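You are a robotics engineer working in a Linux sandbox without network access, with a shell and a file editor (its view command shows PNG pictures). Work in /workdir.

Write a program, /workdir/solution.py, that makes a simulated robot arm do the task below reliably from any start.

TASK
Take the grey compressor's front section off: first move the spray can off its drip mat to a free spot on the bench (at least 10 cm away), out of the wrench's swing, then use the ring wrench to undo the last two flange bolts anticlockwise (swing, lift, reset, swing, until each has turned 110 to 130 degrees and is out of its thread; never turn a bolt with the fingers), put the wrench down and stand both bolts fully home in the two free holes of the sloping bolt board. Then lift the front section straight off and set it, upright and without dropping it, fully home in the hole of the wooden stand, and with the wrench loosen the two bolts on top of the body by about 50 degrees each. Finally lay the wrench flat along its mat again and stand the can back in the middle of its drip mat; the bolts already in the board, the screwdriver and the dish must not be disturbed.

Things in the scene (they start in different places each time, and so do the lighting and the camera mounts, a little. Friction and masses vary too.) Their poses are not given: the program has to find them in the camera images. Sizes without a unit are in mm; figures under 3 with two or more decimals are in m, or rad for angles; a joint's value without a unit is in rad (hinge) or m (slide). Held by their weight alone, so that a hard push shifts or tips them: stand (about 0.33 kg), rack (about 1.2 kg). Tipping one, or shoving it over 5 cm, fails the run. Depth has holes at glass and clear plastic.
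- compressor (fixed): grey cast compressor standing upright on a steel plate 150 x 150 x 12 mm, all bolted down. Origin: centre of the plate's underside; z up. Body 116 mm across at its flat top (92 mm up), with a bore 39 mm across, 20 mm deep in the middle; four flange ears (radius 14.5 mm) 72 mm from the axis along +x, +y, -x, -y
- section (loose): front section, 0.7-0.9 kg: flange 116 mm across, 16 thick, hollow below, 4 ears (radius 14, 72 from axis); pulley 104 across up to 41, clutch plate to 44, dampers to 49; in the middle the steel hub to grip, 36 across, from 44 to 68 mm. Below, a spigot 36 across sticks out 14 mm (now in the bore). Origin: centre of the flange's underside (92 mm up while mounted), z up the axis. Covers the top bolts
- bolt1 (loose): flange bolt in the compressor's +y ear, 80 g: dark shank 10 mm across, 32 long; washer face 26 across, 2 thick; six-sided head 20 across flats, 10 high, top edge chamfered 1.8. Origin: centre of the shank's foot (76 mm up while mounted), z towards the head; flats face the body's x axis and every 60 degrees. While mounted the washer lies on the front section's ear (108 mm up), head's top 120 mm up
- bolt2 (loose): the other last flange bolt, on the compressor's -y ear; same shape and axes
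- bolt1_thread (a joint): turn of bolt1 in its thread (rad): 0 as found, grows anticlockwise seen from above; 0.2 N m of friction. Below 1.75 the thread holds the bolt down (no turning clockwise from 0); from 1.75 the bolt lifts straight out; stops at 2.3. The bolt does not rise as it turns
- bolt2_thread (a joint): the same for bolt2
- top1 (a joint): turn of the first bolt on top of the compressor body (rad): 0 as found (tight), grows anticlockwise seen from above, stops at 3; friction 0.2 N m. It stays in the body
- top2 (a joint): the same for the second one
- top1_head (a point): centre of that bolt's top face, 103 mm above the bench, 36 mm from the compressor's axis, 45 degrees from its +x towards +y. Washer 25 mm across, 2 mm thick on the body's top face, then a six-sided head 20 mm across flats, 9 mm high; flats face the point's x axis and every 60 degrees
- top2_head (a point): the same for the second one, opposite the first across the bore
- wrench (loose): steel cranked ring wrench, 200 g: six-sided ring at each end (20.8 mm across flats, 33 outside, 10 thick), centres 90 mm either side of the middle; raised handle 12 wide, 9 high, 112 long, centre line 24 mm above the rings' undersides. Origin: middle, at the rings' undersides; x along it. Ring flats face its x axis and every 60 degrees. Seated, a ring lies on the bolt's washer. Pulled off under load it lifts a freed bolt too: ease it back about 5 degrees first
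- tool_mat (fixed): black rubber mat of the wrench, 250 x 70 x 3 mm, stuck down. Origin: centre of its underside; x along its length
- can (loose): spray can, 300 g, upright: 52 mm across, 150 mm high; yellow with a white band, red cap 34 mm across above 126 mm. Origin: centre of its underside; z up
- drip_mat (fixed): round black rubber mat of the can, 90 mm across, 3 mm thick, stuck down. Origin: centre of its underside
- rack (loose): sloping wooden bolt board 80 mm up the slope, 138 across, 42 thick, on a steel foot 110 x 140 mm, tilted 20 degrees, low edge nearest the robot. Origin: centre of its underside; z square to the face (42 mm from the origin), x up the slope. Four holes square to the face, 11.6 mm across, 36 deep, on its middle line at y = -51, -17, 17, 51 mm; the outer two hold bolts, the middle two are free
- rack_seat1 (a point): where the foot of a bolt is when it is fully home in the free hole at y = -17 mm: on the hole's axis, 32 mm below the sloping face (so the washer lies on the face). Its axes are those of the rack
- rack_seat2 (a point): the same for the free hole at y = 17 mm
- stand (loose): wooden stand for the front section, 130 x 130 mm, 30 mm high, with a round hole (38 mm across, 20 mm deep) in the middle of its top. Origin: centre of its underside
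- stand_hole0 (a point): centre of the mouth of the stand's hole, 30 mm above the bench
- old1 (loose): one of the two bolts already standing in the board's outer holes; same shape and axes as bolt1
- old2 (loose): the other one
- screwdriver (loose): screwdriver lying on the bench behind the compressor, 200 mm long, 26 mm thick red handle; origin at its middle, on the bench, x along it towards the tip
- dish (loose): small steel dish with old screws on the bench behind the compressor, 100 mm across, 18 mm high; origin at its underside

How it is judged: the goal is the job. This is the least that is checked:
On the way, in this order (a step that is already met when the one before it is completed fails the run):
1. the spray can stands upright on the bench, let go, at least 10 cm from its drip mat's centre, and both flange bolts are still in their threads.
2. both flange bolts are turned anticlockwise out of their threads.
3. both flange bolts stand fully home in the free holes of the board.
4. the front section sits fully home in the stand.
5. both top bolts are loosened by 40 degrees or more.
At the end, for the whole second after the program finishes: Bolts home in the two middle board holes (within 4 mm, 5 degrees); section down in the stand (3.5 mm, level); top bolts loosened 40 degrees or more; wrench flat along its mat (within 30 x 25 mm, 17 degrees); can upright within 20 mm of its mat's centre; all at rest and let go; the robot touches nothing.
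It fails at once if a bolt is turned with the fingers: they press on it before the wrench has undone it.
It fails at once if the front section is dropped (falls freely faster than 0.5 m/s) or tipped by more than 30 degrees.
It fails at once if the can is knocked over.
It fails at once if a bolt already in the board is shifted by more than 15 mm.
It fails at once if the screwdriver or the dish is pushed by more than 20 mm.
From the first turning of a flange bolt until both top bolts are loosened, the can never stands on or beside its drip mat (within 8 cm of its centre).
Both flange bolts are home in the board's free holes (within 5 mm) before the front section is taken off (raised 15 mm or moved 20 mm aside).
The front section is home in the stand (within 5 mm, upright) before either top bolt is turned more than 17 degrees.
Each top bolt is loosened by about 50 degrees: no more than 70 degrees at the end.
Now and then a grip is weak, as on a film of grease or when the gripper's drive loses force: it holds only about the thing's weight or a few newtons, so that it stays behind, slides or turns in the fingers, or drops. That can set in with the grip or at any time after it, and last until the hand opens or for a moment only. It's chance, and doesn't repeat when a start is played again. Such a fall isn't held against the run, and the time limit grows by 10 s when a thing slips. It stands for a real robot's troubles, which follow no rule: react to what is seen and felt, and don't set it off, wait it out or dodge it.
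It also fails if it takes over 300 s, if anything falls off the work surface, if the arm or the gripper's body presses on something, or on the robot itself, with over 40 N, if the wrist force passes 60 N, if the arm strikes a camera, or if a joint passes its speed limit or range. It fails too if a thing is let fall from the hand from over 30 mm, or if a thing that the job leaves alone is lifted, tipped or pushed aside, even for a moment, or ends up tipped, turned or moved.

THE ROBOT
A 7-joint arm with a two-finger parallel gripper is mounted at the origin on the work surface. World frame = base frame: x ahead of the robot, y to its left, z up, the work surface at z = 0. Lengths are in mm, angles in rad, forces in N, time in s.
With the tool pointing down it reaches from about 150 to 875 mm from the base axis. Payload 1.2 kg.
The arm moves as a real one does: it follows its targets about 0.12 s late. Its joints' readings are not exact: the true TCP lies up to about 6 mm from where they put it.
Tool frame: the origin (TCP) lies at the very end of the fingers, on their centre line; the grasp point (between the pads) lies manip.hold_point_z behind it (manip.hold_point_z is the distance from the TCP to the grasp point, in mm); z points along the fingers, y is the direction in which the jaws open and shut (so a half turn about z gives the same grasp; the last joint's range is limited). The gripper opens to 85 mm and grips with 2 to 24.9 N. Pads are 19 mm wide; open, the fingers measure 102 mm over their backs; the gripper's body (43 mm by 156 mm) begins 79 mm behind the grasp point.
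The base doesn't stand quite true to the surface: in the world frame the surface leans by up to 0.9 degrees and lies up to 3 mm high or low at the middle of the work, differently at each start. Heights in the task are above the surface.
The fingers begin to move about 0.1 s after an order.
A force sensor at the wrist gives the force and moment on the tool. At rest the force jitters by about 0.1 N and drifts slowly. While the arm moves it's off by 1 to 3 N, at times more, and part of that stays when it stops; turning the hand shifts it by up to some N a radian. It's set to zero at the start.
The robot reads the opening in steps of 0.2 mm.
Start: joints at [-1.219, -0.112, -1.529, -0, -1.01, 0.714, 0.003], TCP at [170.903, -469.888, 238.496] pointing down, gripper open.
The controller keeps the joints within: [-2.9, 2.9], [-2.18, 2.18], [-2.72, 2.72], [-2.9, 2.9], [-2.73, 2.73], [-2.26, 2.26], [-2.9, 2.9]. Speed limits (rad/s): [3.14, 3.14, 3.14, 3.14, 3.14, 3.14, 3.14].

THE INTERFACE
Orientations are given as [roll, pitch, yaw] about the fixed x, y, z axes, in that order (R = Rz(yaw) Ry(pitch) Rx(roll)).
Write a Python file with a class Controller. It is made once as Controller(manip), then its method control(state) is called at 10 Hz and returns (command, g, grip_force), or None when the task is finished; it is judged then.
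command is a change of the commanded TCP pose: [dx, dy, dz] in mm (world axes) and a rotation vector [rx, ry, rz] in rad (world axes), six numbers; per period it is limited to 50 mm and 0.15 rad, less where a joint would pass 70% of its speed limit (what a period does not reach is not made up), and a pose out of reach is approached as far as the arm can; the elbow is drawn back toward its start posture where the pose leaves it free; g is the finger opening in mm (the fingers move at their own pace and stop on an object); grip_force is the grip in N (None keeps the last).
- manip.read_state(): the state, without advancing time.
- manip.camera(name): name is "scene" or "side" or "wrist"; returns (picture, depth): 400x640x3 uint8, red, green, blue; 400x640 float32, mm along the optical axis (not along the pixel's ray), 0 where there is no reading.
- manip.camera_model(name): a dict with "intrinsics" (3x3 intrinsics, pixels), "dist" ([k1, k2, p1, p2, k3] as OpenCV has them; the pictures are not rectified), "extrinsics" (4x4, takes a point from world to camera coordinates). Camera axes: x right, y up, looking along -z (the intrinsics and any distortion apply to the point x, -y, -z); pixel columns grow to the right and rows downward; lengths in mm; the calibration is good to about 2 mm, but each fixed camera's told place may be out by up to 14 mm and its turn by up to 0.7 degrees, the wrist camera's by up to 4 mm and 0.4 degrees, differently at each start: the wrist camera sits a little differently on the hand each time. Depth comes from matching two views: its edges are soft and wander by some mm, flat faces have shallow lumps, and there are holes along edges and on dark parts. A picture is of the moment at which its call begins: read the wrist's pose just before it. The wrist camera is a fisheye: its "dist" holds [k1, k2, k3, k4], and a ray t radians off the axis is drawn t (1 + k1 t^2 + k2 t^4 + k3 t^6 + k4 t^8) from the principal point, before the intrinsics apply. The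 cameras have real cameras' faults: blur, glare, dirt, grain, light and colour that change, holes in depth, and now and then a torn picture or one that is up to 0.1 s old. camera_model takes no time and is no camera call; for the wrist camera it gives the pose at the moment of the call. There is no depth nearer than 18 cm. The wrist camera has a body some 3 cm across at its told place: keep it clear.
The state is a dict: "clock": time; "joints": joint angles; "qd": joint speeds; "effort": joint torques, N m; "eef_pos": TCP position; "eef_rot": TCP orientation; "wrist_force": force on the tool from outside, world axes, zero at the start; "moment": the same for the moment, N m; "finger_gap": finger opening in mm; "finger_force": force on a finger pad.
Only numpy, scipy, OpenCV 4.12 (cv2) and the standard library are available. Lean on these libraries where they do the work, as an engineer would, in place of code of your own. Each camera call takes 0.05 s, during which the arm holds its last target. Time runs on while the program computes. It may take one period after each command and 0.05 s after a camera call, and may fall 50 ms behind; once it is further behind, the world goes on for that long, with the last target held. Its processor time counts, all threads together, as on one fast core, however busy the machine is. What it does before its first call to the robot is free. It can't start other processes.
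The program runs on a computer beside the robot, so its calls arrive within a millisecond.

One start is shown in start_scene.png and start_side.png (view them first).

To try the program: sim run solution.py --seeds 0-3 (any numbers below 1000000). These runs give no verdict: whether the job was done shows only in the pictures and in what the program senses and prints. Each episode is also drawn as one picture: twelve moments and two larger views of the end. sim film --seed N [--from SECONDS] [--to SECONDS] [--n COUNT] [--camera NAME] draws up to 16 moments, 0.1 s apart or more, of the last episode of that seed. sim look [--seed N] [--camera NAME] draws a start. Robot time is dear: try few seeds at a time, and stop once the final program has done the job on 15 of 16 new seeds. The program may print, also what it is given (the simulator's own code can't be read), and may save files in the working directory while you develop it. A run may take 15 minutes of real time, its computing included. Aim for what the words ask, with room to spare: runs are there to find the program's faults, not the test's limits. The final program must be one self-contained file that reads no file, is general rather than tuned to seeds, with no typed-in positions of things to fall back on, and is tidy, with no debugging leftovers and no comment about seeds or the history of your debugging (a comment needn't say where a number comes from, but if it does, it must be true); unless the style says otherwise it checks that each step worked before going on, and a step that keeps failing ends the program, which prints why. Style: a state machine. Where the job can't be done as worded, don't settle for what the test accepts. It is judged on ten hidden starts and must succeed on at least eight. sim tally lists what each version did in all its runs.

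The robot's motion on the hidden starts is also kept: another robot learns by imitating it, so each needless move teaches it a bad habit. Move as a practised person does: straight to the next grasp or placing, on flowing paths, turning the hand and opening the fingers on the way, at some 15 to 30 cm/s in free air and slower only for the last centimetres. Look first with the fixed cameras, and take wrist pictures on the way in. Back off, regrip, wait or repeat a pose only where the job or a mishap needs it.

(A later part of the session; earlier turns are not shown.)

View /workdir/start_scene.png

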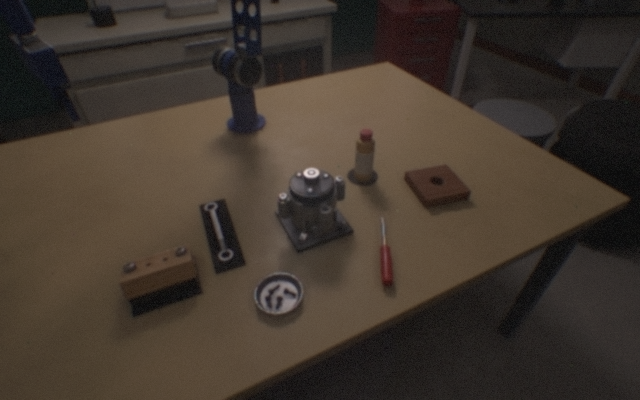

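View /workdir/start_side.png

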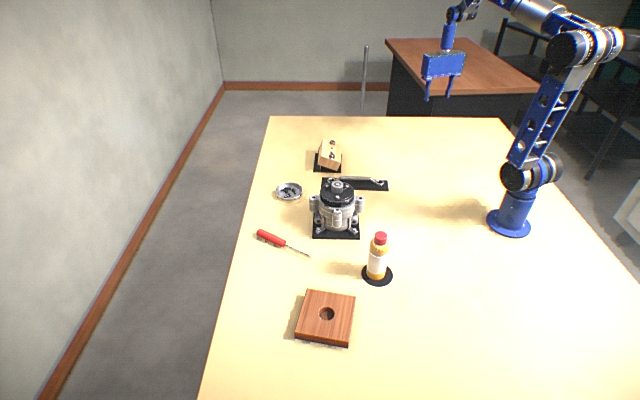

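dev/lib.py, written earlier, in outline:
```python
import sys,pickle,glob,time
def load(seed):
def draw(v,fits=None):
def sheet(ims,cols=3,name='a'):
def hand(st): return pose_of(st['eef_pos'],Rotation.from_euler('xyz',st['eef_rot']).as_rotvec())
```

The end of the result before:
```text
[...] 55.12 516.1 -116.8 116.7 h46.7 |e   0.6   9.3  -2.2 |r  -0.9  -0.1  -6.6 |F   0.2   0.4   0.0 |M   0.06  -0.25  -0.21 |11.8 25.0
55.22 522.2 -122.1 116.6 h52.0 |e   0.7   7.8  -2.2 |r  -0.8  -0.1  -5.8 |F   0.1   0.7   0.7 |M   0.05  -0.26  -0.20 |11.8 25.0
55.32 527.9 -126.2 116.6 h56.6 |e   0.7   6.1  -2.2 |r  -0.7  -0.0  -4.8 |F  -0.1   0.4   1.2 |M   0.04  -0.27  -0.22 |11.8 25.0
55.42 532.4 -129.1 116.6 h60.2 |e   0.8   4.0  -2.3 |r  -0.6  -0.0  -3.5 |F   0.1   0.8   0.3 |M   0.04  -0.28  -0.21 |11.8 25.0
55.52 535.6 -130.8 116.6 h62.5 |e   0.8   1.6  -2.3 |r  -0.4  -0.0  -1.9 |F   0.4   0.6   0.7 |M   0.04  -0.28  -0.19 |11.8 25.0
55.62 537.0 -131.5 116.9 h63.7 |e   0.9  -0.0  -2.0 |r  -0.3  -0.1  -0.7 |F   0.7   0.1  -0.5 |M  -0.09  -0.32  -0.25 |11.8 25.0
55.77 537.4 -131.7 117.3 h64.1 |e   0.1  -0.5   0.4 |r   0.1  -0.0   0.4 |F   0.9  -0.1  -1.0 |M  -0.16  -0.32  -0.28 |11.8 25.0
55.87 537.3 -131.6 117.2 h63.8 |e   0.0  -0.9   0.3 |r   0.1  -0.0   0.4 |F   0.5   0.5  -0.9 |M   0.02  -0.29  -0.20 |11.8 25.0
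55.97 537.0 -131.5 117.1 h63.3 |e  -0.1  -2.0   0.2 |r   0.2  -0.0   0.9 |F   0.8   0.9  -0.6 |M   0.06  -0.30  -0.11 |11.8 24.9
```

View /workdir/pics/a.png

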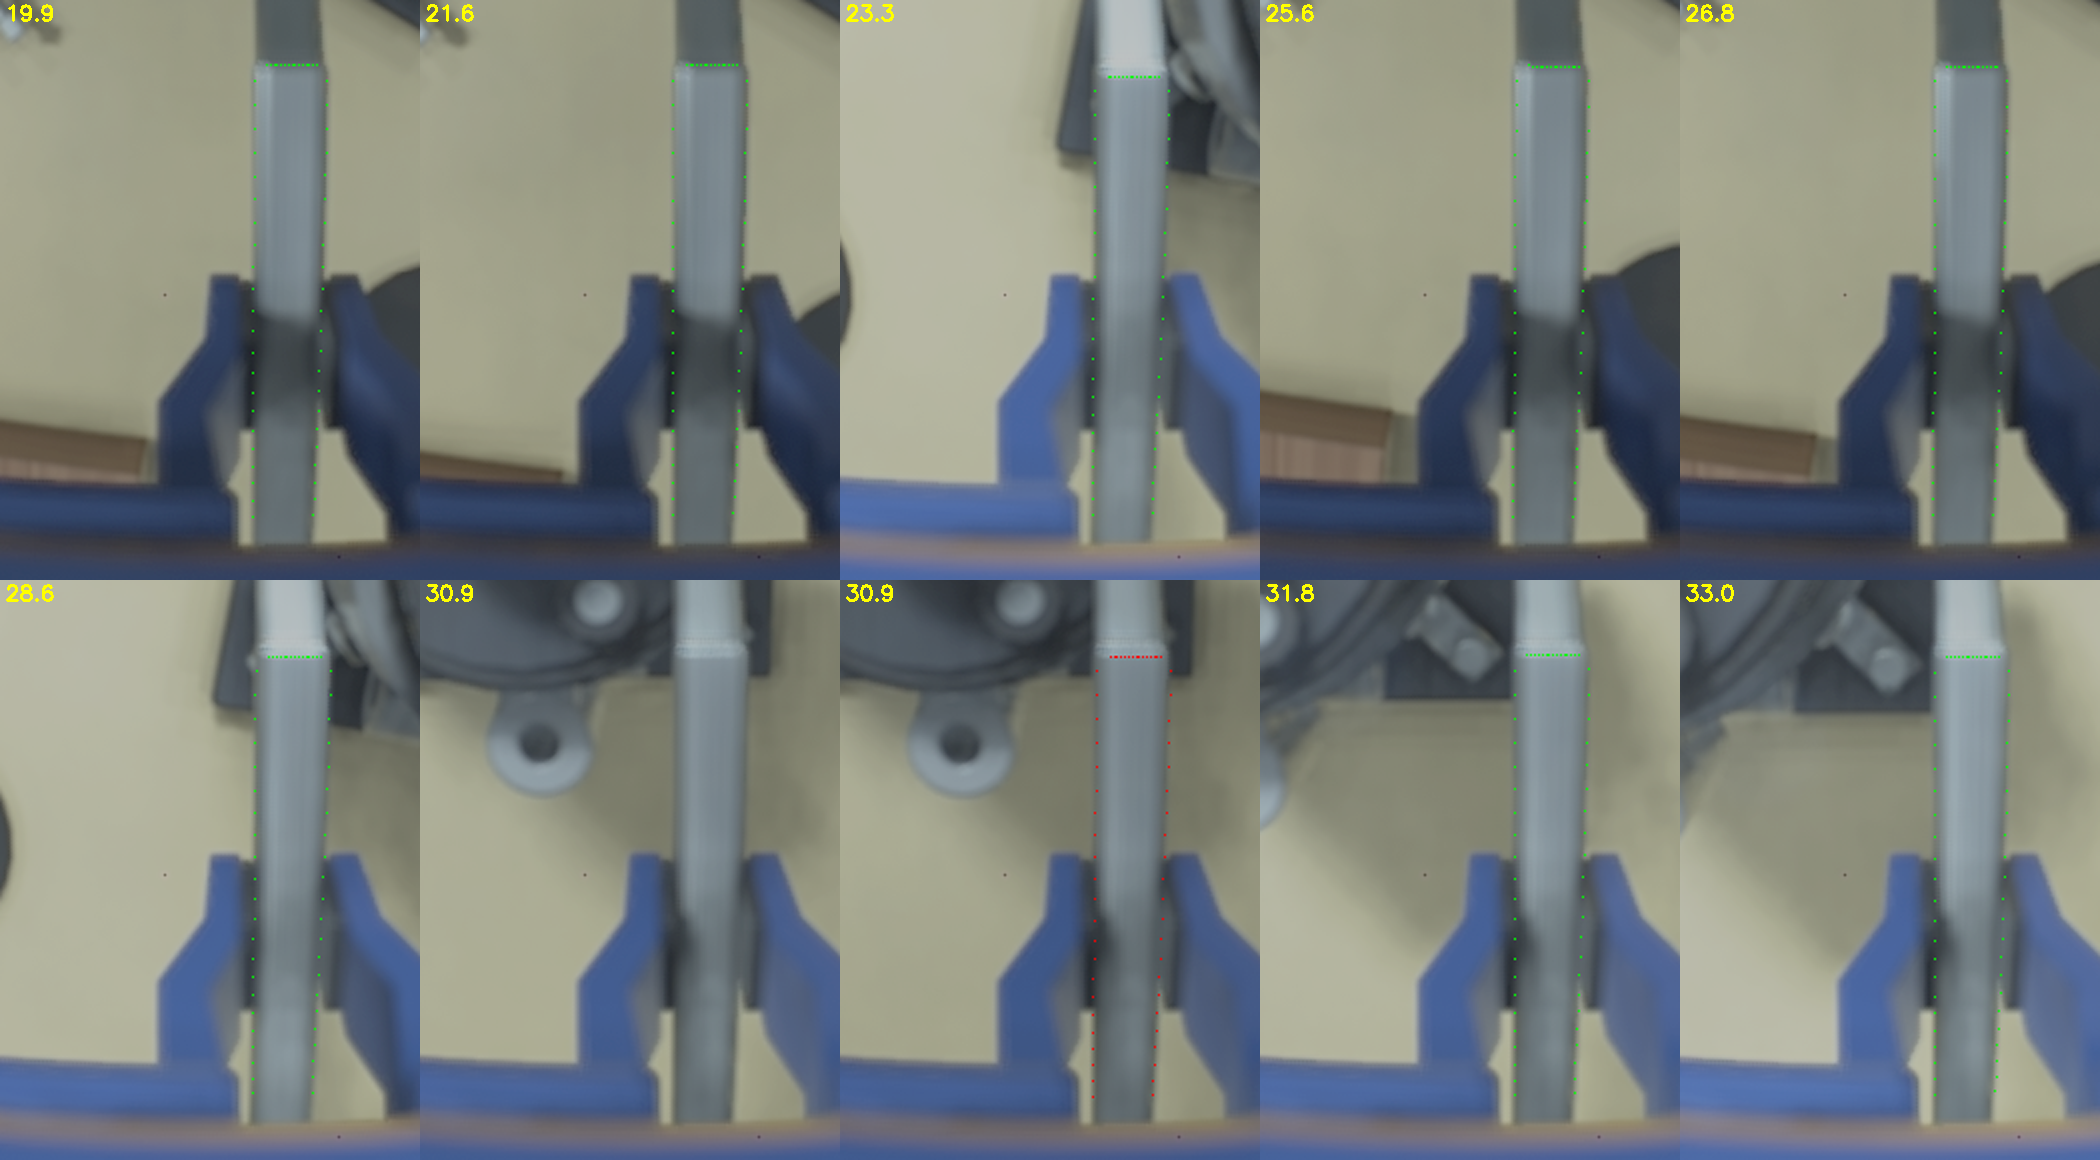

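```bash
cd /workdir; cat > dev/t10.py <<'E'
from lib import *
import re
pivot=pose_of((4,0,24))
sides=[polyline([(54*s,6*s,26),(-54*s,6*s,26)],0,4.0) for s in (1,-1)]
O=np.vstack([ring_outline(90,0),*sides]);O=O[O[:,0]>-35];O[:,:3]-=pivot[:3,3]
o=wrench_outline(0);N=len(o[o[:,0]>-35]);NW=len(o)
for sd in sys.argv[1:]:
    V,S,P=load(sd);print('==',sd);W=None
    for v in V:
        ws=[f for f in v.fits if len(f[0])==NW]
        if ws: W=max(ws,key=lambda f:f[3])[2]
        hs=[f for f in v.fits if len(f[0])==N and v.gap<13]
        if not hs: continue
        if W is not None:
            g=inv(pose_of((4,0,24-11.5))@DOWN) if 0 else inv(v.hand)@hs[0][1]@pose_of(-24*UP)
            f=v.fit(O,v.hand@g@pivot,(1.5,.3,0,0,0,.02),(9,5,3,2));ref=inv(v.hand)@f.pose;W=None;p=0;tag='GRIP'
        else:
            f=v.fit(O,v.hand@ref@pose_of(rotvec=(0,p,0)),(0.1,.2,0,0,.04,.02),(9,5,3,2));tag=''
        rel=inv(ref)@inv(v.hand)@f.pose;p=turn_between(np.eye(4),rel)[1]
        old=hs[0][2]@pose_of((90,0,-24));new=f.pose@inv(pivot)@pose_of((90,0,0))
        m=[x[1] for x in P if abs(x[0]-v.t)<.01 and re.match('seat|swung|hover',x[1])]
        print('%.1f %s sup %.2f p %.1f sl %.2f yaw %.1f| z old %.1f new %.1f'%(v.t,tag,f.support,p/DEG,rel[0,3],yaw_of(rel)/DEG,old[2,3],new[2,3]),m[0][:5] if m else '')
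E
python3 dev/t10.py 7 10 8 9 11 13 | pr -2 -t -w 160
```

```text
== 7										98.1  sup 0.93 p -0.1 sl 0.10 yaw -0.3| z old 95.3 new 96.5 seat
14.7 GRIP sup 0.59 p 0.0 sl -0.00 yaw -0.0| z old 0.2 new 5.5			99.6  sup 0.90 p 0.2 sl 0.07 yaw -0.3| z old 95.7 new 96.9 swung
19.0  sup 0.65 p 0.0 sl 0.01 yaw -0.7| z old 164.1 new 166.5			101.5  sup 0.61 p -0.7 sl 0.03 yaw -0.2| z old 128.7 new 130.5
19.9  sup 0.69 p 0.6 sl 0.01 yaw -0.5| z old 135.8 new 136.7 hover		102.4  sup 0.67 p 0.3 sl 0.01 yaw 0.6| z old 114.7 new 115.8 hover
21.6  sup 0.96 p -0.3 sl 0.08 yaw -0.2| z old 113.6 new 114.5 seat		103.9  sup 0.94 p -0.8 sl 0.07 yaw 0.2| z old 96.0 new 97.4 seat
23.3  sup 0.77 p -0.3 sl 0.04 yaw -0.7| z old 119.6 new 115.8 swung		105.5  sup 0.81 p -1.8 sl 0.04 yaw 0.2| z old 97.6 new 99.5 swung
25.6  sup 0.58 p 0.9 sl 0.01 yaw -0.7| z old 128.2 new 128.5 hover		== 8
26.8  sup 0.96 p -0.2 sl 0.07 yaw -0.4| z old 113.4 new 114.0 seat		12.3 GRIP sup 0.97 p -0.0 sl -0.00 yaw -0.0| z old 2.9 new 3.3
28.6  sup 0.77 p -0.8 sl 0.06 yaw -0.8| z old 119.8 new 116.0 swung		15.9  sup 0.88 p 0.9 sl 0.06 yaw -0.1| z old 154.5 new 153.8
30.9  sup 0.60 p 0.9 sl 0.01 yaw -0.6| z old 157.0 new 152.6			16.8  sup 0.78 p 0.1 sl 0.02 yaw -0.1| z old 130.5 new 130.4 hover
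31.8  sup 0.78 p -0.2 sl 0.08 yaw -0.4| z old 133.9 new 130.5 hover		18.4  sup 0.85 p -0.3 sl -0.03 yaw -0.1| z old 109.6 new 109.8 seat
33.0  sup 0.79 p -1.7 sl 0.04 yaw -0.2| z old 117.2 new 114.3 seat		20.2  sup 0.94 p -0.7 sl -0.04 yaw -0.6| z old 111.5 new 111.4 swung
33.5  sup 0.77 p 0.5 sl 0.01 yaw -0.5| z old 122.7 new 119.6 hover		22.4  sup 0.75 p 0.2 sl 0.01 yaw -0.1| z old 130.1 new 129.7 hover
34.4  sup 0.46 p 1.1 sl -0.01 yaw -1.0| z old 119.1 new 114.0 seat		24.0  sup 0.82 p -0.1 sl -0.03 yaw 0.1| z old 109.4 new 109.8 seat
35.0  sup 0.55 p -1.2 sl 0.02 yaw -0.3| z old 134.7 new 127.2 hover		25.7  sup 0.94 p -0.5 sl -0.04 yaw -0.4| z old 111.0 new 111.0 swung
36.3  sup 0.65 p -2.8 sl 0.00 yaw -0.6| z old 113.6 new 110.8 seat		29.4  sup 0.80 p 0.3 sl 0.08 yaw -0.1| z old 156.8 new 156.6
38.1  sup 0.77 p -4.9 sl 0.07 yaw -1.3| z old 118.3 new 114.9 swung		30.3  sup 0.79 p 0.3 sl 0.03 yaw -0.3| z old 133.0 new 132.8 hover
40.4  sup 0.68 p -5.0 sl 0.07 yaw -0.2| z old 132.8 new 130.8 hover		31.9  sup 0.91 p -1.5 sl 0.01 yaw -0.5| z old 109.9 new 110.6 seat
41.4  sup 0.80 p -6.1 sl 0.06 yaw -0.1| z old 117.4 new 115.1 seat		33.7  sup 0.94 p -0.6 sl -0.03 yaw -0.4| z old 110.9 new 111.1 swung
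42.0  sup 0.68 p -3.2 sl 0.02 yaw -0.3| z old 122.9 new 119.5 hover		35.9  sup 0.88 p -0.1 sl 0.05 yaw -0.3| z old 129.5 new 129.5 hover
42.9  sup 0.60 p -7.2 sl 0.05 yaw -0.4| z old 123.7 new 118.8			37.1  sup 0.85 p -0.2 sl 0.03 yaw -0.3| z old 114.9 new 114.7 seat
42.9  sup 0.57 p -7.4 sl 0.04 yaw -0.4| z old 124.0 new 119.5			38.8  sup 0.92 p 0.4 sl -0.01 yaw -0.7| z old 113.2 new 113.0 swung
42.9  sup 0.59 p -7.3 sl 0.04 yaw -0.4| z old 124.1 new 119.6			76.6 GRIP sup 0.71 p -0.0 sl -0.00 yaw 0.0| z old 3.5 new 4.6
49.0 GRIP sup 0.60 p -0.0 sl 0.00 yaw -0.0| z old 0.3 new 5.4			78.7  sup 0.75 p 0.8 sl 0.04 yaw -0.5| z old 126.3 new 126.6
51.2  sup 0.52 p 2.8 sl -0.00 yaw -0.5| z old 154.2 new 158.7			79.6  sup 0.76 p 0.7 sl 0.05 yaw -0.5| z old 112.8 new 112.9 hover
52.1  sup 0.77 p 0.3 sl 0.05 yaw -0.5| z old 137.7 new 141.1 hover		81.1  sup 0.88 p -0.9 sl 0.01 yaw -0.7| z old 94.3 new 95.2 seat
53.9  sup 0.80 p -1.6 sl 0.06 yaw -0.2| z old 111.5 new 115.5 seat		82.6  sup 0.87 p 0.4 sl 0.02 yaw -0.7| z old 94.5 new 94.6 swung
55.6  sup 0.79 p -1.1 sl 0.05 yaw -1.2| z old 113.4 new 115.9 swung		84.9  sup 0.70 p 0.8 sl 0.02 yaw -0.6| z old 125.7 new 126.1
58.6  sup 0.83 p 0.1 sl 0.04 yaw -0.3| z old 157.2 new 160.1			85.8  sup 0.79 p 0.7 sl 0.04 yaw -0.6| z old 112.9 new 112.8 hover
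59.6  sup 0.77 p 0.0 sl 0.04 yaw -0.4| z old 133.5 new 136.0 hover		87.3  sup 0.91 p -0.2 sl 0.03 yaw -0.6| z old 94.0 new 94.6 seat
61.0  sup 0.79 p -1.5 sl 0.05 yaw -0.2| z old 111.1 new 115.1 seat		88.9  sup 0.90 p 0.6 sl 0.02 yaw -0.6| z old 94.7 new 94.9 swung
62.8  sup 0.77 p -0.9 sl 0.07 yaw -0.8| z old 113.1 new 115.1 swung		== 9
104.3 GRIP sup 0.53 p 0.0 sl -0.00 yaw -0.0| z old -0.1 new 5.4			14.0 GRIP sup 0.62 p -0.0 sl 0.00 yaw 0.0| z old 5.8 new 6.9
107.1  sup 0.60 p 1.9 sl 0.02 yaw -0.5| z old 128.5 new 133.0			18.0  sup 0.68 p 0.6 sl 0.01 yaw -0.3| z old 156.9 new 157.3
108.0  sup 0.66 p 1.4 sl 0.02 yaw -0.3| z old 122.5 new 122.5 hover		18.9  sup 0.64 p 2.0 sl 0.03 yaw -0.4| z old 132.7 new 131.9 hover
109.6  sup 0.86 p 1.1 sl 0.04 yaw -0.2| z old 97.1 new 96.3 seat		20.7  sup 0.90 p 1.0 sl -0.01 yaw -0.5| z old 110.7 new 109.3 seat
111.2  sup 0.77 p 0.7 sl 0.03 yaw -0.4| z old 100.2 new 98.8 swung		22.4  sup 0.82 p 0.6 sl -0.01 yaw -0.6| z old 111.5 new 111.2 swung
113.0  sup 0.78 p 1.3 sl 0.02 yaw -0.0| z old 131.4 new 127.6			24.7  sup 0.68 p 1.9 sl 0.02 yaw -0.4| z old 129.2 new 128.6 hover
113.9  sup 0.57 p 1.2 sl 0.01 yaw -0.1| z old 116.0 new 112.0 hover		26.3  sup 0.87 p 0.6 sl -0.01 yaw -0.5| z old 110.4 new 110.0 seat
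115.3  sup 0.63 p 1.8 sl 0.03 yaw -0.4| z old 99.1 new 93.0 seat		28.1  sup 0.80 p 0.8 sl -0.01 yaw -0.6| z old 111.5 new 111.1 swung
116.8  sup 0.76 p -0.8 sl 0.06 yaw -0.8| z old 102.5 new 97.5 swung		30.4  sup 0.88 p 1.8 sl 0.06 yaw -0.2| z old 155.0 new 154.5
== 10										31.3  sup 0.78 p 1.5 sl 0.06 yaw 0.0| z old 131.1 new 130.3 hover
12.7 GRIP sup 0.69 p 0.0 sl -0.00 yaw -0.0| z old 4.9 new 5.7			32.7  sup 0.87 p 0.5 sl -0.01 yaw -0.1| z old 111.9 new 111.5 seat
17.0  sup 0.63 p -0.6 sl 0.05 yaw 0.2| z old 157.1 new 158.9			34.4  sup 0.89 p -0.4 sl 0.01 yaw -0.5| z old 113.6 new 113.5 swung
17.9  sup 0.72 p -0.1 sl 0.03 yaw -0.3| z old 135.2 new 136.2 hover		36.7  sup 0.73 p 1.3 sl 0.04 yaw 0.1| z old 130.0 new 129.5 hover
19.3  sup 0.87 p -1.4 sl 0.04 yaw -0.2| z old 112.4 new 114.3 seat		38.1  sup 0.84 p 0.6 sl -0.04 yaw -0.1| z old 111.6 new 111.2 seat
21.0  sup 0.82 p -3.2 sl 0.05 yaw -0.4| z old 113.4 new 115.0 swung		39.9  sup 0.90 p -0.2 sl 0.02 yaw -0.5| z old 112.8 new 112.9 swung
23.4  sup 0.66 p -2.8 sl 0.02 yaw -0.3| z old 132.3 new 133.4 hover		76.6 GRIP sup 0.63 p -0.0 sl 0.00 yaw 0.0| z old 5.6 new 7.1
25.0  sup 0.79 p -6.4 sl 0.08 yaw -0.1| z old 114.0 new 115.5 seat		79.2  sup 0.52 p 1.0 sl 0.01 yaw -0.1| z old 129.4 new 130.0
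26.8  sup 0.75 p -7.8 sl 0.04 yaw -0.4| z old 115.6 new 115.6 swung		80.1  sup 0.53 p 0.9 sl 0.01 yaw -0.3| z old 113.0 new 114.1 hover
29.1  sup 0.56 p -6.4 sl 0.01 yaw 0.3| z old 153.5 new 154.1			81.2  sup 0.69 p 0.6 sl 0.04 yaw -0.3| z old 97.5 new 99.0 seat
30.1  sup 0.64 p -7.1 sl 0.01 yaw 0.0| z old 132.6 new 133.6 hover		82.8  sup 0.77 p 0.1 sl 0.06 yaw -0.3| z old 96.3 new 97.9 swung
31.8  sup 0.65 p -10.1 sl 0.08 yaw 0.2| z old 113.7 new 113.4			85.0  sup 0.54 p -0.0 sl 0.02 yaw 0.6| z old 128.8 new 129.5
31.8  sup 0.59 p -11.0 sl 0.05 yaw 0.3| z old 113.8 new 114.2			85.9  sup 0.52 p 0.7 sl 0.01 yaw -0.2| z old 111.5 new 112.7 hover
31.8  sup 0.56 p -11.7 sl 0.04 yaw 0.3| z old 113.6 new 114.9			87.5  sup 0.78 p -0.4 sl 0.07 yaw -0.1| z old 93.9 new 96.1 seat
38.0 GRIP sup 0.69 p 0.0 sl 0.00 yaw -0.0| z old 5.0 new 5.9			89.0  sup 0.88 p -0.8 sl 0.06 yaw -0.3| z old 95.6 new 97.7 swung
40.1  sup 0.68 p 0.9 sl 0.02 yaw 0.3| z old 156.1 new 156.6			== 11
41.0  sup 0.65 p -0.1 sl 0.04 yaw -0.0| z old 133.5 new 134.2 hover		13.9 GRIP sup 0.58 p 0.0 sl 0.00 yaw 0.0| z old 3.2 new 4.9
42.3  sup 0.93 p -0.9 sl 0.03 yaw 0.1| z old 112.0 new 113.8 seat		18.2  sup 0.62 p -0.1 sl 0.00 yaw -0.1| z old 154.1 new 156.5
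44.0  sup 0.87 p -1.7 sl 0.05 yaw -0.2| z old 113.9 new 115.6 swung		19.1  sup 0.73 p -0.2 sl 0.02 yaw -0.4| z old 132.1 new 134.6 hover
46.3  sup 0.71 p -0.0 sl 0.02 yaw -0.0| z old 130.8 new 131.6 hover		20.6  sup 0.74 p -1.1 sl 0.05 yaw -0.3| z old 107.9 new 110.9 seat
47.5  sup 0.88 p -1.1 sl 0.03 yaw 0.0| z old 111.8 new 113.5 seat		22.3  sup 0.79 p -0.7 sl 0.04 yaw -0.5| z old 108.2 new 111.2 swung
49.3  sup 0.91 p -1.8 sl 0.06 yaw -0.2| z old 113.5 new 115.3 swung		24.7  sup 0.70 p -0.6 sl 0.02 yaw -0.3| z old 128.6 new 131.5 hover
92.8 GRIP sup 0.69 p 0.0 sl -0.00 yaw -0.0| z old 5.1 new 5.9			26.4  sup 0.74 p -1.5 sl 0.05 yaw -0.5| z old 108.1 new 111.1 seat
95.5  sup 0.64 p 0.8 sl 0.02 yaw -0.1| z old 127.3 new 128.4			28.2  sup 0.81 p -0.9 sl 0.04 yaw -0.6| z old 108.3 new 111.2 swung
96.4  sup 0.73 p 0.7 sl 0.03 yaw -0.5| z old 114.6 new 116.0 hover		30.5  sup 0.61 p -0.1 sl 0.02 yaw -0.4| z old 155.1 new 157.4
31.4  sup 0.65 p -0.5 sl 0.02 yaw -0.4| z old 130.9 new 133.3 hover		19.9  sup 0.95 p -1.5 sl -0.06 yaw -0.0| z old 110.9 new 109.8 seat
32.9  sup 0.78 p -1.3 sl 0.05 yaw -0.4| z old 109.4 new 111.5 seat		21.6  sup 0.78 p -1.0 sl -0.05 yaw -0.4| z old 111.3 new 110.2 swung
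34.6  sup 0.75 p -1.4 sl 0.03 yaw -0.3| z old 109.6 new 112.6 swung		23.9  sup 0.65 p 0.8 sl 0.02 yaw -0.1| z old 130.2 new 126.6 hover
36.9  sup 0.61 p -0.8 sl 0.01 yaw -0.4| z old 131.2 new 133.5 hover		25.4  sup 0.94 p -1.5 sl -0.06 yaw -0.2| z old 111.1 new 109.9 seat
38.0  sup 0.52 p -3.6 sl 0.02 yaw -0.4| z old 119.2 new 121.4 seat		27.2  sup 0.83 p -0.9 sl -0.06 yaw -0.3| z old 111.3 new 110.2 swung
38.6  sup 0.54 p -2.8 sl 0.00 yaw -0.4| z old 122.9 new 125.7 hover		29.4  sup 0.81 p 0.4 sl 0.06 yaw 0.0| z old 155.0 new 153.1
40.0  sup 0.76 p -3.5 sl 0.06 yaw -0.3| z old 108.4 new 111.4 seat		30.3  sup 0.83 p 0.1 sl 0.05 yaw 0.1| z old 131.5 new 129.4 hover
41.8  sup 0.70 p -3.4 sl 0.03 yaw -0.5| z old 109.3 new 112.1 swung		31.6  sup 0.86 p -1.1 sl -0.06 yaw 0.0| z old 110.6 new 109.6 seat
81.1 GRIP sup 0.57 p 0.0 sl 0.00 yaw -0.0| z old 3.2 new 5.2			33.3  sup 0.91 p -2.2 sl -0.05 yaw -0.5| z old 111.6 new 112.0 swung
83.9  sup 0.51 p 0.2 sl 0.00 yaw -0.5| z old 125.5 new 128.0			35.6  sup 0.82 p -0.3 sl 0.01 yaw 0.1| z old 129.6 new 128.2 hover
84.8  sup 0.55 p 0.5 sl 0.01 yaw -0.4| z old 112.3 new 114.7 hover		36.8  sup 0.74 p -1.3 sl -0.04 yaw 0.1| z old 110.5 new 109.6 seat
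86.2  sup 0.67 p -0.1 sl 0.04 yaw -0.2| z old 91.6 new 94.5 seat		38.6  sup 0.94 p -2.2 sl -0.05 yaw -0.7| z old 111.5 new 111.7 swung
87.8  sup 0.68 p -0.1 sl 0.05 yaw -0.5| z old 91.8 new 94.7 swung		79.6 GRIP sup 0.93 p 0.0 sl 0.00 yaw -0.0| z old 3.9 new 3.1
89.6  sup 0.59 p -0.2 sl -0.01 yaw -0.4| z old 125.2 new 128.0			82.4  sup 0.82 p 1.0 sl 0.08 yaw -0.2| z old 125.5 new 125.0
90.5  sup 0.57 p -0.7 sl 0.01 yaw -0.4| z old 113.4 new 115.6 hover		83.3  sup 0.63 p 0.7 sl 0.02 yaw -0.3| z old 113.6 new 113.1 hover
92.2  sup 0.68 p -1.4 sl 0.05 yaw -0.3| z old 91.9 new 95.4 seat		84.9  sup 0.87 p -0.4 sl -0.04 yaw -0.4| z old 94.0 new 93.3 seat
93.7  sup 0.66 p -0.9 sl 0.03 yaw -0.4| z old 92.3 new 95.5 swung		86.4  sup 0.90 p -0.3 sl -0.03 yaw -0.2| z old 95.0 new 94.4 swung
== 13										88.3  sup 0.78 p 0.7 sl 0.04 yaw -0.1| z old 125.1 new 123.9
13.3 GRIP sup 0.95 p 0.0 sl -0.00 yaw -0.0| z old 3.6 new 2.0			89.2  sup 0.85 p 0.6 sl 0.10 yaw -0.1| z old 113.3 new 111.9 hover
17.6  sup 0.63 p -0.7 sl -0.01 yaw -0.1| z old 156.5 new 155.7			90.7  sup 0.88 p -0.9 sl -0.05 yaw 0.1| z old 95.2 new 94.7 seat
18.5  sup 0.66 p 1.0 sl 0.00 yaw -0.2| z old 133.8 new 129.9 hover		92.3  sup 0.81 p -1.5 sl 0.02 yaw -0.4| z old 95.8 new 96.4 swung
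```

```bash
cd /workdir; python3 dev/lib.py tr 7 92.9 100 | cut -c1-30,75-; grep -h -E 'held|section|home' data/out{6,8,9,10,11,13}.txt; python3 dev/lib.py v 7 92.9 104
```

View /workdir/pics/a.png

```text
92.92 582.0  18.2 148.3 h-0.4   -0.6  -0.2   0.0 |M  -0.01   0.03  -0.01 |54.1 0.0
93.02 582.2  18.2 148.1 h-0.4   -0.6  -0.2   0.2 |M  -0.01   0.04   0.00 |46.0 0.0
93.12 582.3  18.0 148.0 h-0.4   -0.7  -0.4   0.3 |M  -0.06   0.04   0.01 |35.3 24.9
93.32 582.3  18.0 148.0 h-0.4   -0.7  -0.2   0.4 |M  -0.05   0.04   0.00 |35.3 24.9
93.42 582.3  18.0 148.0 h-0.4   -0.7  -0.5   0.3 |M  -0.06   0.04   0.00 |35.3 24.9
93.52 582.3  18.0 148.0 h-0.4    0.1  -0.4  -0.6 |M  -0.05  -0.12   0.01 |35.3 24.9
93.62 582.2  18.0 148.1 h-0.4    1.9  -0.5  -4.2 |M  -0.05  -0.42   0.01 |35.3 24.9
93.72 581.1  18.0 148.9 h-0.4    2.2  -0.2  -7.4 |M  -0.06  -0.58   0.00 |35.3 24.9
93.82 580.3  18.0 150.7 h-0.4    1.9  -0.4  -8.6 |M  -0.07  -0.60   0.01 |35.3 24.9
93.92 580.4  18.1 153.7 h-0.4    1.6  -0.3  -8.5 |M  -0.07  -0.55  -0.00 |35.3 24.9
94.02 580.6  18.2 157.5 h-0.4    1.2  -0.2  -8.2 |M  -0.05  -0.44  -0.00 |35.3 24.9
94.12 580.6  18.3 161.0 h-0.4    1.2  -0.0  -8.0 |M  -0.03  -0.34   0.01 |35.3 24.9
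94.22 577.5  18.4 163.7 h-0.4   -0.5   0.3  -8.0 |M   0.02   0.04   0.00 |35.3 24.9
94.32 578.0  18.4 166.6 h-0.4   -1.2  -0.4  -8.9 |M  -0.00   0.07  -0.00 |35.3 24.9
94.42 582.3  18.4 172.5 h-0.4    0.1  -0.3  -8.5 |M  -0.03  -0.14   0.02 |35.3 24.9
94.52 581.9  19.1 180.0 h-0.4   -0.3  -0.5  -8.0 |M  -0.02   0.03  -0.00 |35.3 24.9
94.62 580.3  21.2 186.6 h-0.5   -1.3  -0.8  -7.9 |M  -0.03   0.13   0.00 |35.3 24.9
94.72 582.6  24.6 191.5 h-0.9   -0.8  -1.2  -7.7 |M  -0.10   0.02  -0.00 |35.3 24.9
94.82 585.3  38.2 195.4 h-1.0    0.8  -2.1  -6.5 |M  -0.13  -0.05   0.00 |35.3 24.9
94.92 585.1  61.3 195.7 h-0.8   -0.8   0.1  -7.6 |M   0.12   0.06  -0.01 |35.3 24.9
95.02 584.8  85.5 195.3 h-0.4   -0.4  -0.3  -7.8 |M   0.02   0.05   0.00 |35.3 24.9
95.12 585.5 110.6 195.2 h-0.1   -1.3  -0.3  -7.7 |M  -0.05   0.03   0.00 |35.3 24.9
95.22 587.7 134.0 195.2 h0.1 | -0.8  -0.6  -7.6 |M  -0.02   0.03   0.00 |35.3 24.9
95.32 590.1 157.0 195.4 h0.1 | -0.5  -0.2  -8.6 |M   0.02  -0.04   0.00 |35.3 24.9
95.42 590.9 179.7 195.3 h0.1 | -0.5  -0.8  -7.8 |M   0.05   0.05  -0.01 |35.3 24.9
95.52 592.1 201.0 195.2 h0.1 | -0.1   0.1  -8.4 |M   0.14   0.01  -0.00 |35.3 24.9
95.62 593.5 217.4 194.9 h0.2 | -0.7   1.1  -7.5 |M   0.21   0.01   0.00 |35.3 24.9
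95.72 594.5 226.8 194.1 h0.1 | -0.6   0.8  -8.0 |M   0.15   0.01  -0.01 |35.3 24.9
95.82 595.2 230.9 193.5 h0.1 | -0.4   0.3  -8.2 |M   0.10   0.01   0.00 |35.3 24.9
96.02 596.2 231.5 193.1 h-0.1   -0.5  -0.3  -7.7 |M   0.00   0.02   0.01 |35.3 24.9
96.12 596.6 232.3 192.6 h-0.2   -0.9  -0.5  -7.9 |M   0.01   0.04  -0.00 |35.3 24.9
96.22 597.8 234.6 191.3 h-0.4   -0.7  -0.2  -7.5 |M  -0.01   0.05   0.01 |35.3 24.9
96.32 598.9 240.9 188.3 h-0.5    0.5  -2.2  -6.9 |M  -0.26  -0.11   0.02 |35.3 24.9
96.42 597.4 260.0 183.4 h-0.3   -0.5  -1.8  -8.0 |M  -0.14   0.03   0.00 |35.3 24.9
96.52 596.7 284.2 177.1 h-0.2   -0.9  -1.4  -8.7 |M  -0.06   0.00  -0.01 |35.3 24.9
96.62 597.2 309.0 170.6 h0.1 | -0.3  -0.6  -7.8 |M   0.02  -0.04   0.01 |35.3 24.9
96.72 596.4 331.3 164.4 h0.3 | -0.7   0.5  -8.0 |M   0.18   0.07  -0.01 |35.3 24.9
96.82 596.4 347.2 157.3 h0.2 | -0.8  -0.3  -7.7 |M   0.08   0.06   0.00 |35.3 24.9
96.92 597.4 359.3 149.4 h0.0 | -0.4   0.5  -7.3 |M   0.16   0.01  -0.01 |35.3 24.9
97.02 597.8 365.2 140.9 h-0.1   -0.8   0.2  -8.6 |M   0.08   0.07  -0.00 |35.3 24.9
97.12 599.8 367.8 133.8 h-0.2   -0.7  -0.6  -7.8 |M   0.01   0.05   0.01 |35.3 24.9
97.22 601.4 368.7 125.5 h-0.3    0.0  -0.4  -7.9 |M   0.05  -0.13   0.00 |35.3 24.9
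97.32 598.9 367.3 119.2 h-0.3   -0.7   0.2  -8.3 |M   0.03   0.06  -0.01 |35.3 24.9
97.47 598.6 367.1 114.7 h-0.4   -0.3  -0.2  -6.8 |M  -0.02   0.04   0.00 |35.3 24.9
97.57 598.7 367.7 110.7 h-0.5    0.8   0.4  -7.9 |M   0.04  -0.17  -0.01 |35.3 24.9
97.67 593.7 366.5 108.2 h-0.4   -1.6  -1.1  -8.1 |M  -0.16   0.21   0.00 |35.3 24.9
97.77 594.5 368.4 107.3 h-0.3   -1.0   0.2  -8.1 |M   0.01   0.03  -0.00 |35.3 24.9
97.87 597.1 369.4 107.6 h-0.3    0.4   0.4  -8.2 |M   0.09  -0.13   0.01 |35.3 24.9
97.97 595.8 369.0 107.5 h-0.3   -0.8   0.3  -8.0 |M   0.04   0.08  -0.01 |35.3 24.9
98.07 595.2 368.2 107.4 h-0.3   -0.8  -0.4  -8.0 |M  -0.03   0.10  -0.00 |35.3 24.9
98.17 596.8 368.8 107.6 h-0.3   -0.8  -0.1  -7.5 |M   0.00   0.05  -0.01 |35.3 24.9
98.27 597.9 369.0 106.7 h-0.3   -0.2  -0.2  -7.5 |M   0.03   0.00   0.00 |35.3 24.9
98.37 597.1 368.3 104.6 h-0.3   -0.6  -0.3  -7.5 |M   0.00   0.05  -0.02 |35.3 24.9
98.47 596.3 367.8 102.1 h-0.3   -0.5  -0.5  -8.0 |M  -0.03   0.00   0.00 |35.3 24.9
98.57 596.7 368.1 100.5 h-0.3   -0.5   0.0  -7.3 |M   0.04   0.05  -0.01 |35.3 24.9
98.67 596.7 368.0  97.7 h-0.3   -0.3  -0.4  -7.9 |M  -0.02   0.02   0.00 |35.3 24.9
98.77 596.8 368.1  94.8 h-0.3   -0.4  -0.3  -7.9 |M   0.01   0.00  -0.01 |35.3 24.9
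98.87 596.8 368.1  92.5 h-0.4   -0.2   0.3  -8.0 |M   0.02  -0.02  -0.00 |35.3 24.9
98.97 597.3 368.2  91.4 h-0.3   -0.1   0.3  -6.9 |M   0.04  -0.01  -0.00 |35.3 24.9
99.07 597.6 368.4  91.0 h-0.2   -0.3  -0.2  -4.8 |M  -0.07   0.03  -0.01 |35.3 24.9
99.17 597.6 368.3  91.0 h-0.2   -0.4  -0.3  -2.8 |M  -0.09   0.03   0.00 |35.3 24.9
99.27 597.6 368.3  91.0 h-0.2   -0.4  -0.1  -2.0 |M  -0.07   0.03   0.01 |35.3 24.9
99.42 597.6 368.3  90.9 h-0.3   -0.2  -0.1  -1.3 |M  -0.08   0.02   0.04 |35.3 24.9
99.52 597.3 368.4  91.0 h-0.7   -0.4  -0.3  -0.3 |M  -0.00   0.03   0.00 |43.4 0.0
99.62 596.7 367.9  90.9 h-0.6   -0.5  -0.4   0.1 |M  -0.02   0.04   0.01 |52.4 0.0
99.72 595.7 367.3  90.9 h-0.5   -0.7   0.3  -0.4 |M  -0.00   0.03  -0.01 |53.8 0.0
99.82 594.6 366.8  94.4 h-0.5   -0.6  -0.2  -1.1 |M  -0.00   0.04  -0.00 |54.1 0.0
99.92 595.1 367.0 105.6 h-0.4   -1.1  -0.0  -0.4 |M  -0.01   0.02   0.00 |54.1 0.0
      69.2 section [ 0.14 -0.02 51.15]
      72.0    held True [ 1.08 -0.04 66.33]
      72.0    held True [ 1.29 -0.05 66.45]
      73.5    held True [ 1.38 -0.05 66.35]
      75.2    held True [ 2.11 -0.08 66.52]
      75.2 home? [-0.32  0.27 28.33] 0.36586417346439826
      65.6 section [ 0.02 -0.33 51.15]
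      68.5    held True [-0.25 -0.26 64.66]
      68.5    held True [-0.26 -0.22 64.6 ]
      70.1    held True [ 0.   -0.24 65.04]
      71.5    held True [-0.02 -0.22 64.9 ]
      71.5 home? [-0.3  -0.56 31.18] 0.14298063150038903
      67.0 section [ 0.27 -0.1  51.17]
      69.7    held True [ 0.65 -0.07 66.29]
      69.7    held True [ 0.58 -0.07 66.33]
      71.3    held True [ 0.68 -0.07 66.24]
      73.1    held True [ 0.92 -0.05 66.28]
      73.1 home? [-0.25 -0.51 30.1 ] 0.1180710650532685
      81.7 section [ 0.16 -0.14 51.14]
      84.5    held True [ 0.19 -0.11 65.06]
      84.5    held True [ 0.16 -0.09 65.03]
      86.1    held True [ 0.3  -0.11 65.38]
      87.7    held True [ 0.25 -0.12 65.29]
      87.7 home? [ 0.03 -0.56 29.4 ] 0.11478632879310934
      69.3 section [ 0.11  0.24 51.14]
      72.0    held True [ 0.96  0.15 67.51]
      72.0    held True [ 1.19  0.08 67.75]
      73.6    held True [ 0.77  0.07 67.56]
      75.6    held True [ 1.05  0.05 67.66]
      75.6 home? [ 0.08  0.1  27.52] 0.11986057505347845
      69.9 section [ 0.28 -0.09 51.16]
      72.7    held True [ 0.48 -0.11 64.68]
      72.7    held True [ 0.52 -0.11 64.6 ]
      74.3    held True [ 0.54 -0.13 64.57]
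      76.0    held True [ 0.97 -0.13 64.82]
      76.0 home? [ 0.39  0.53 31.01] 0.15230134121630623
```

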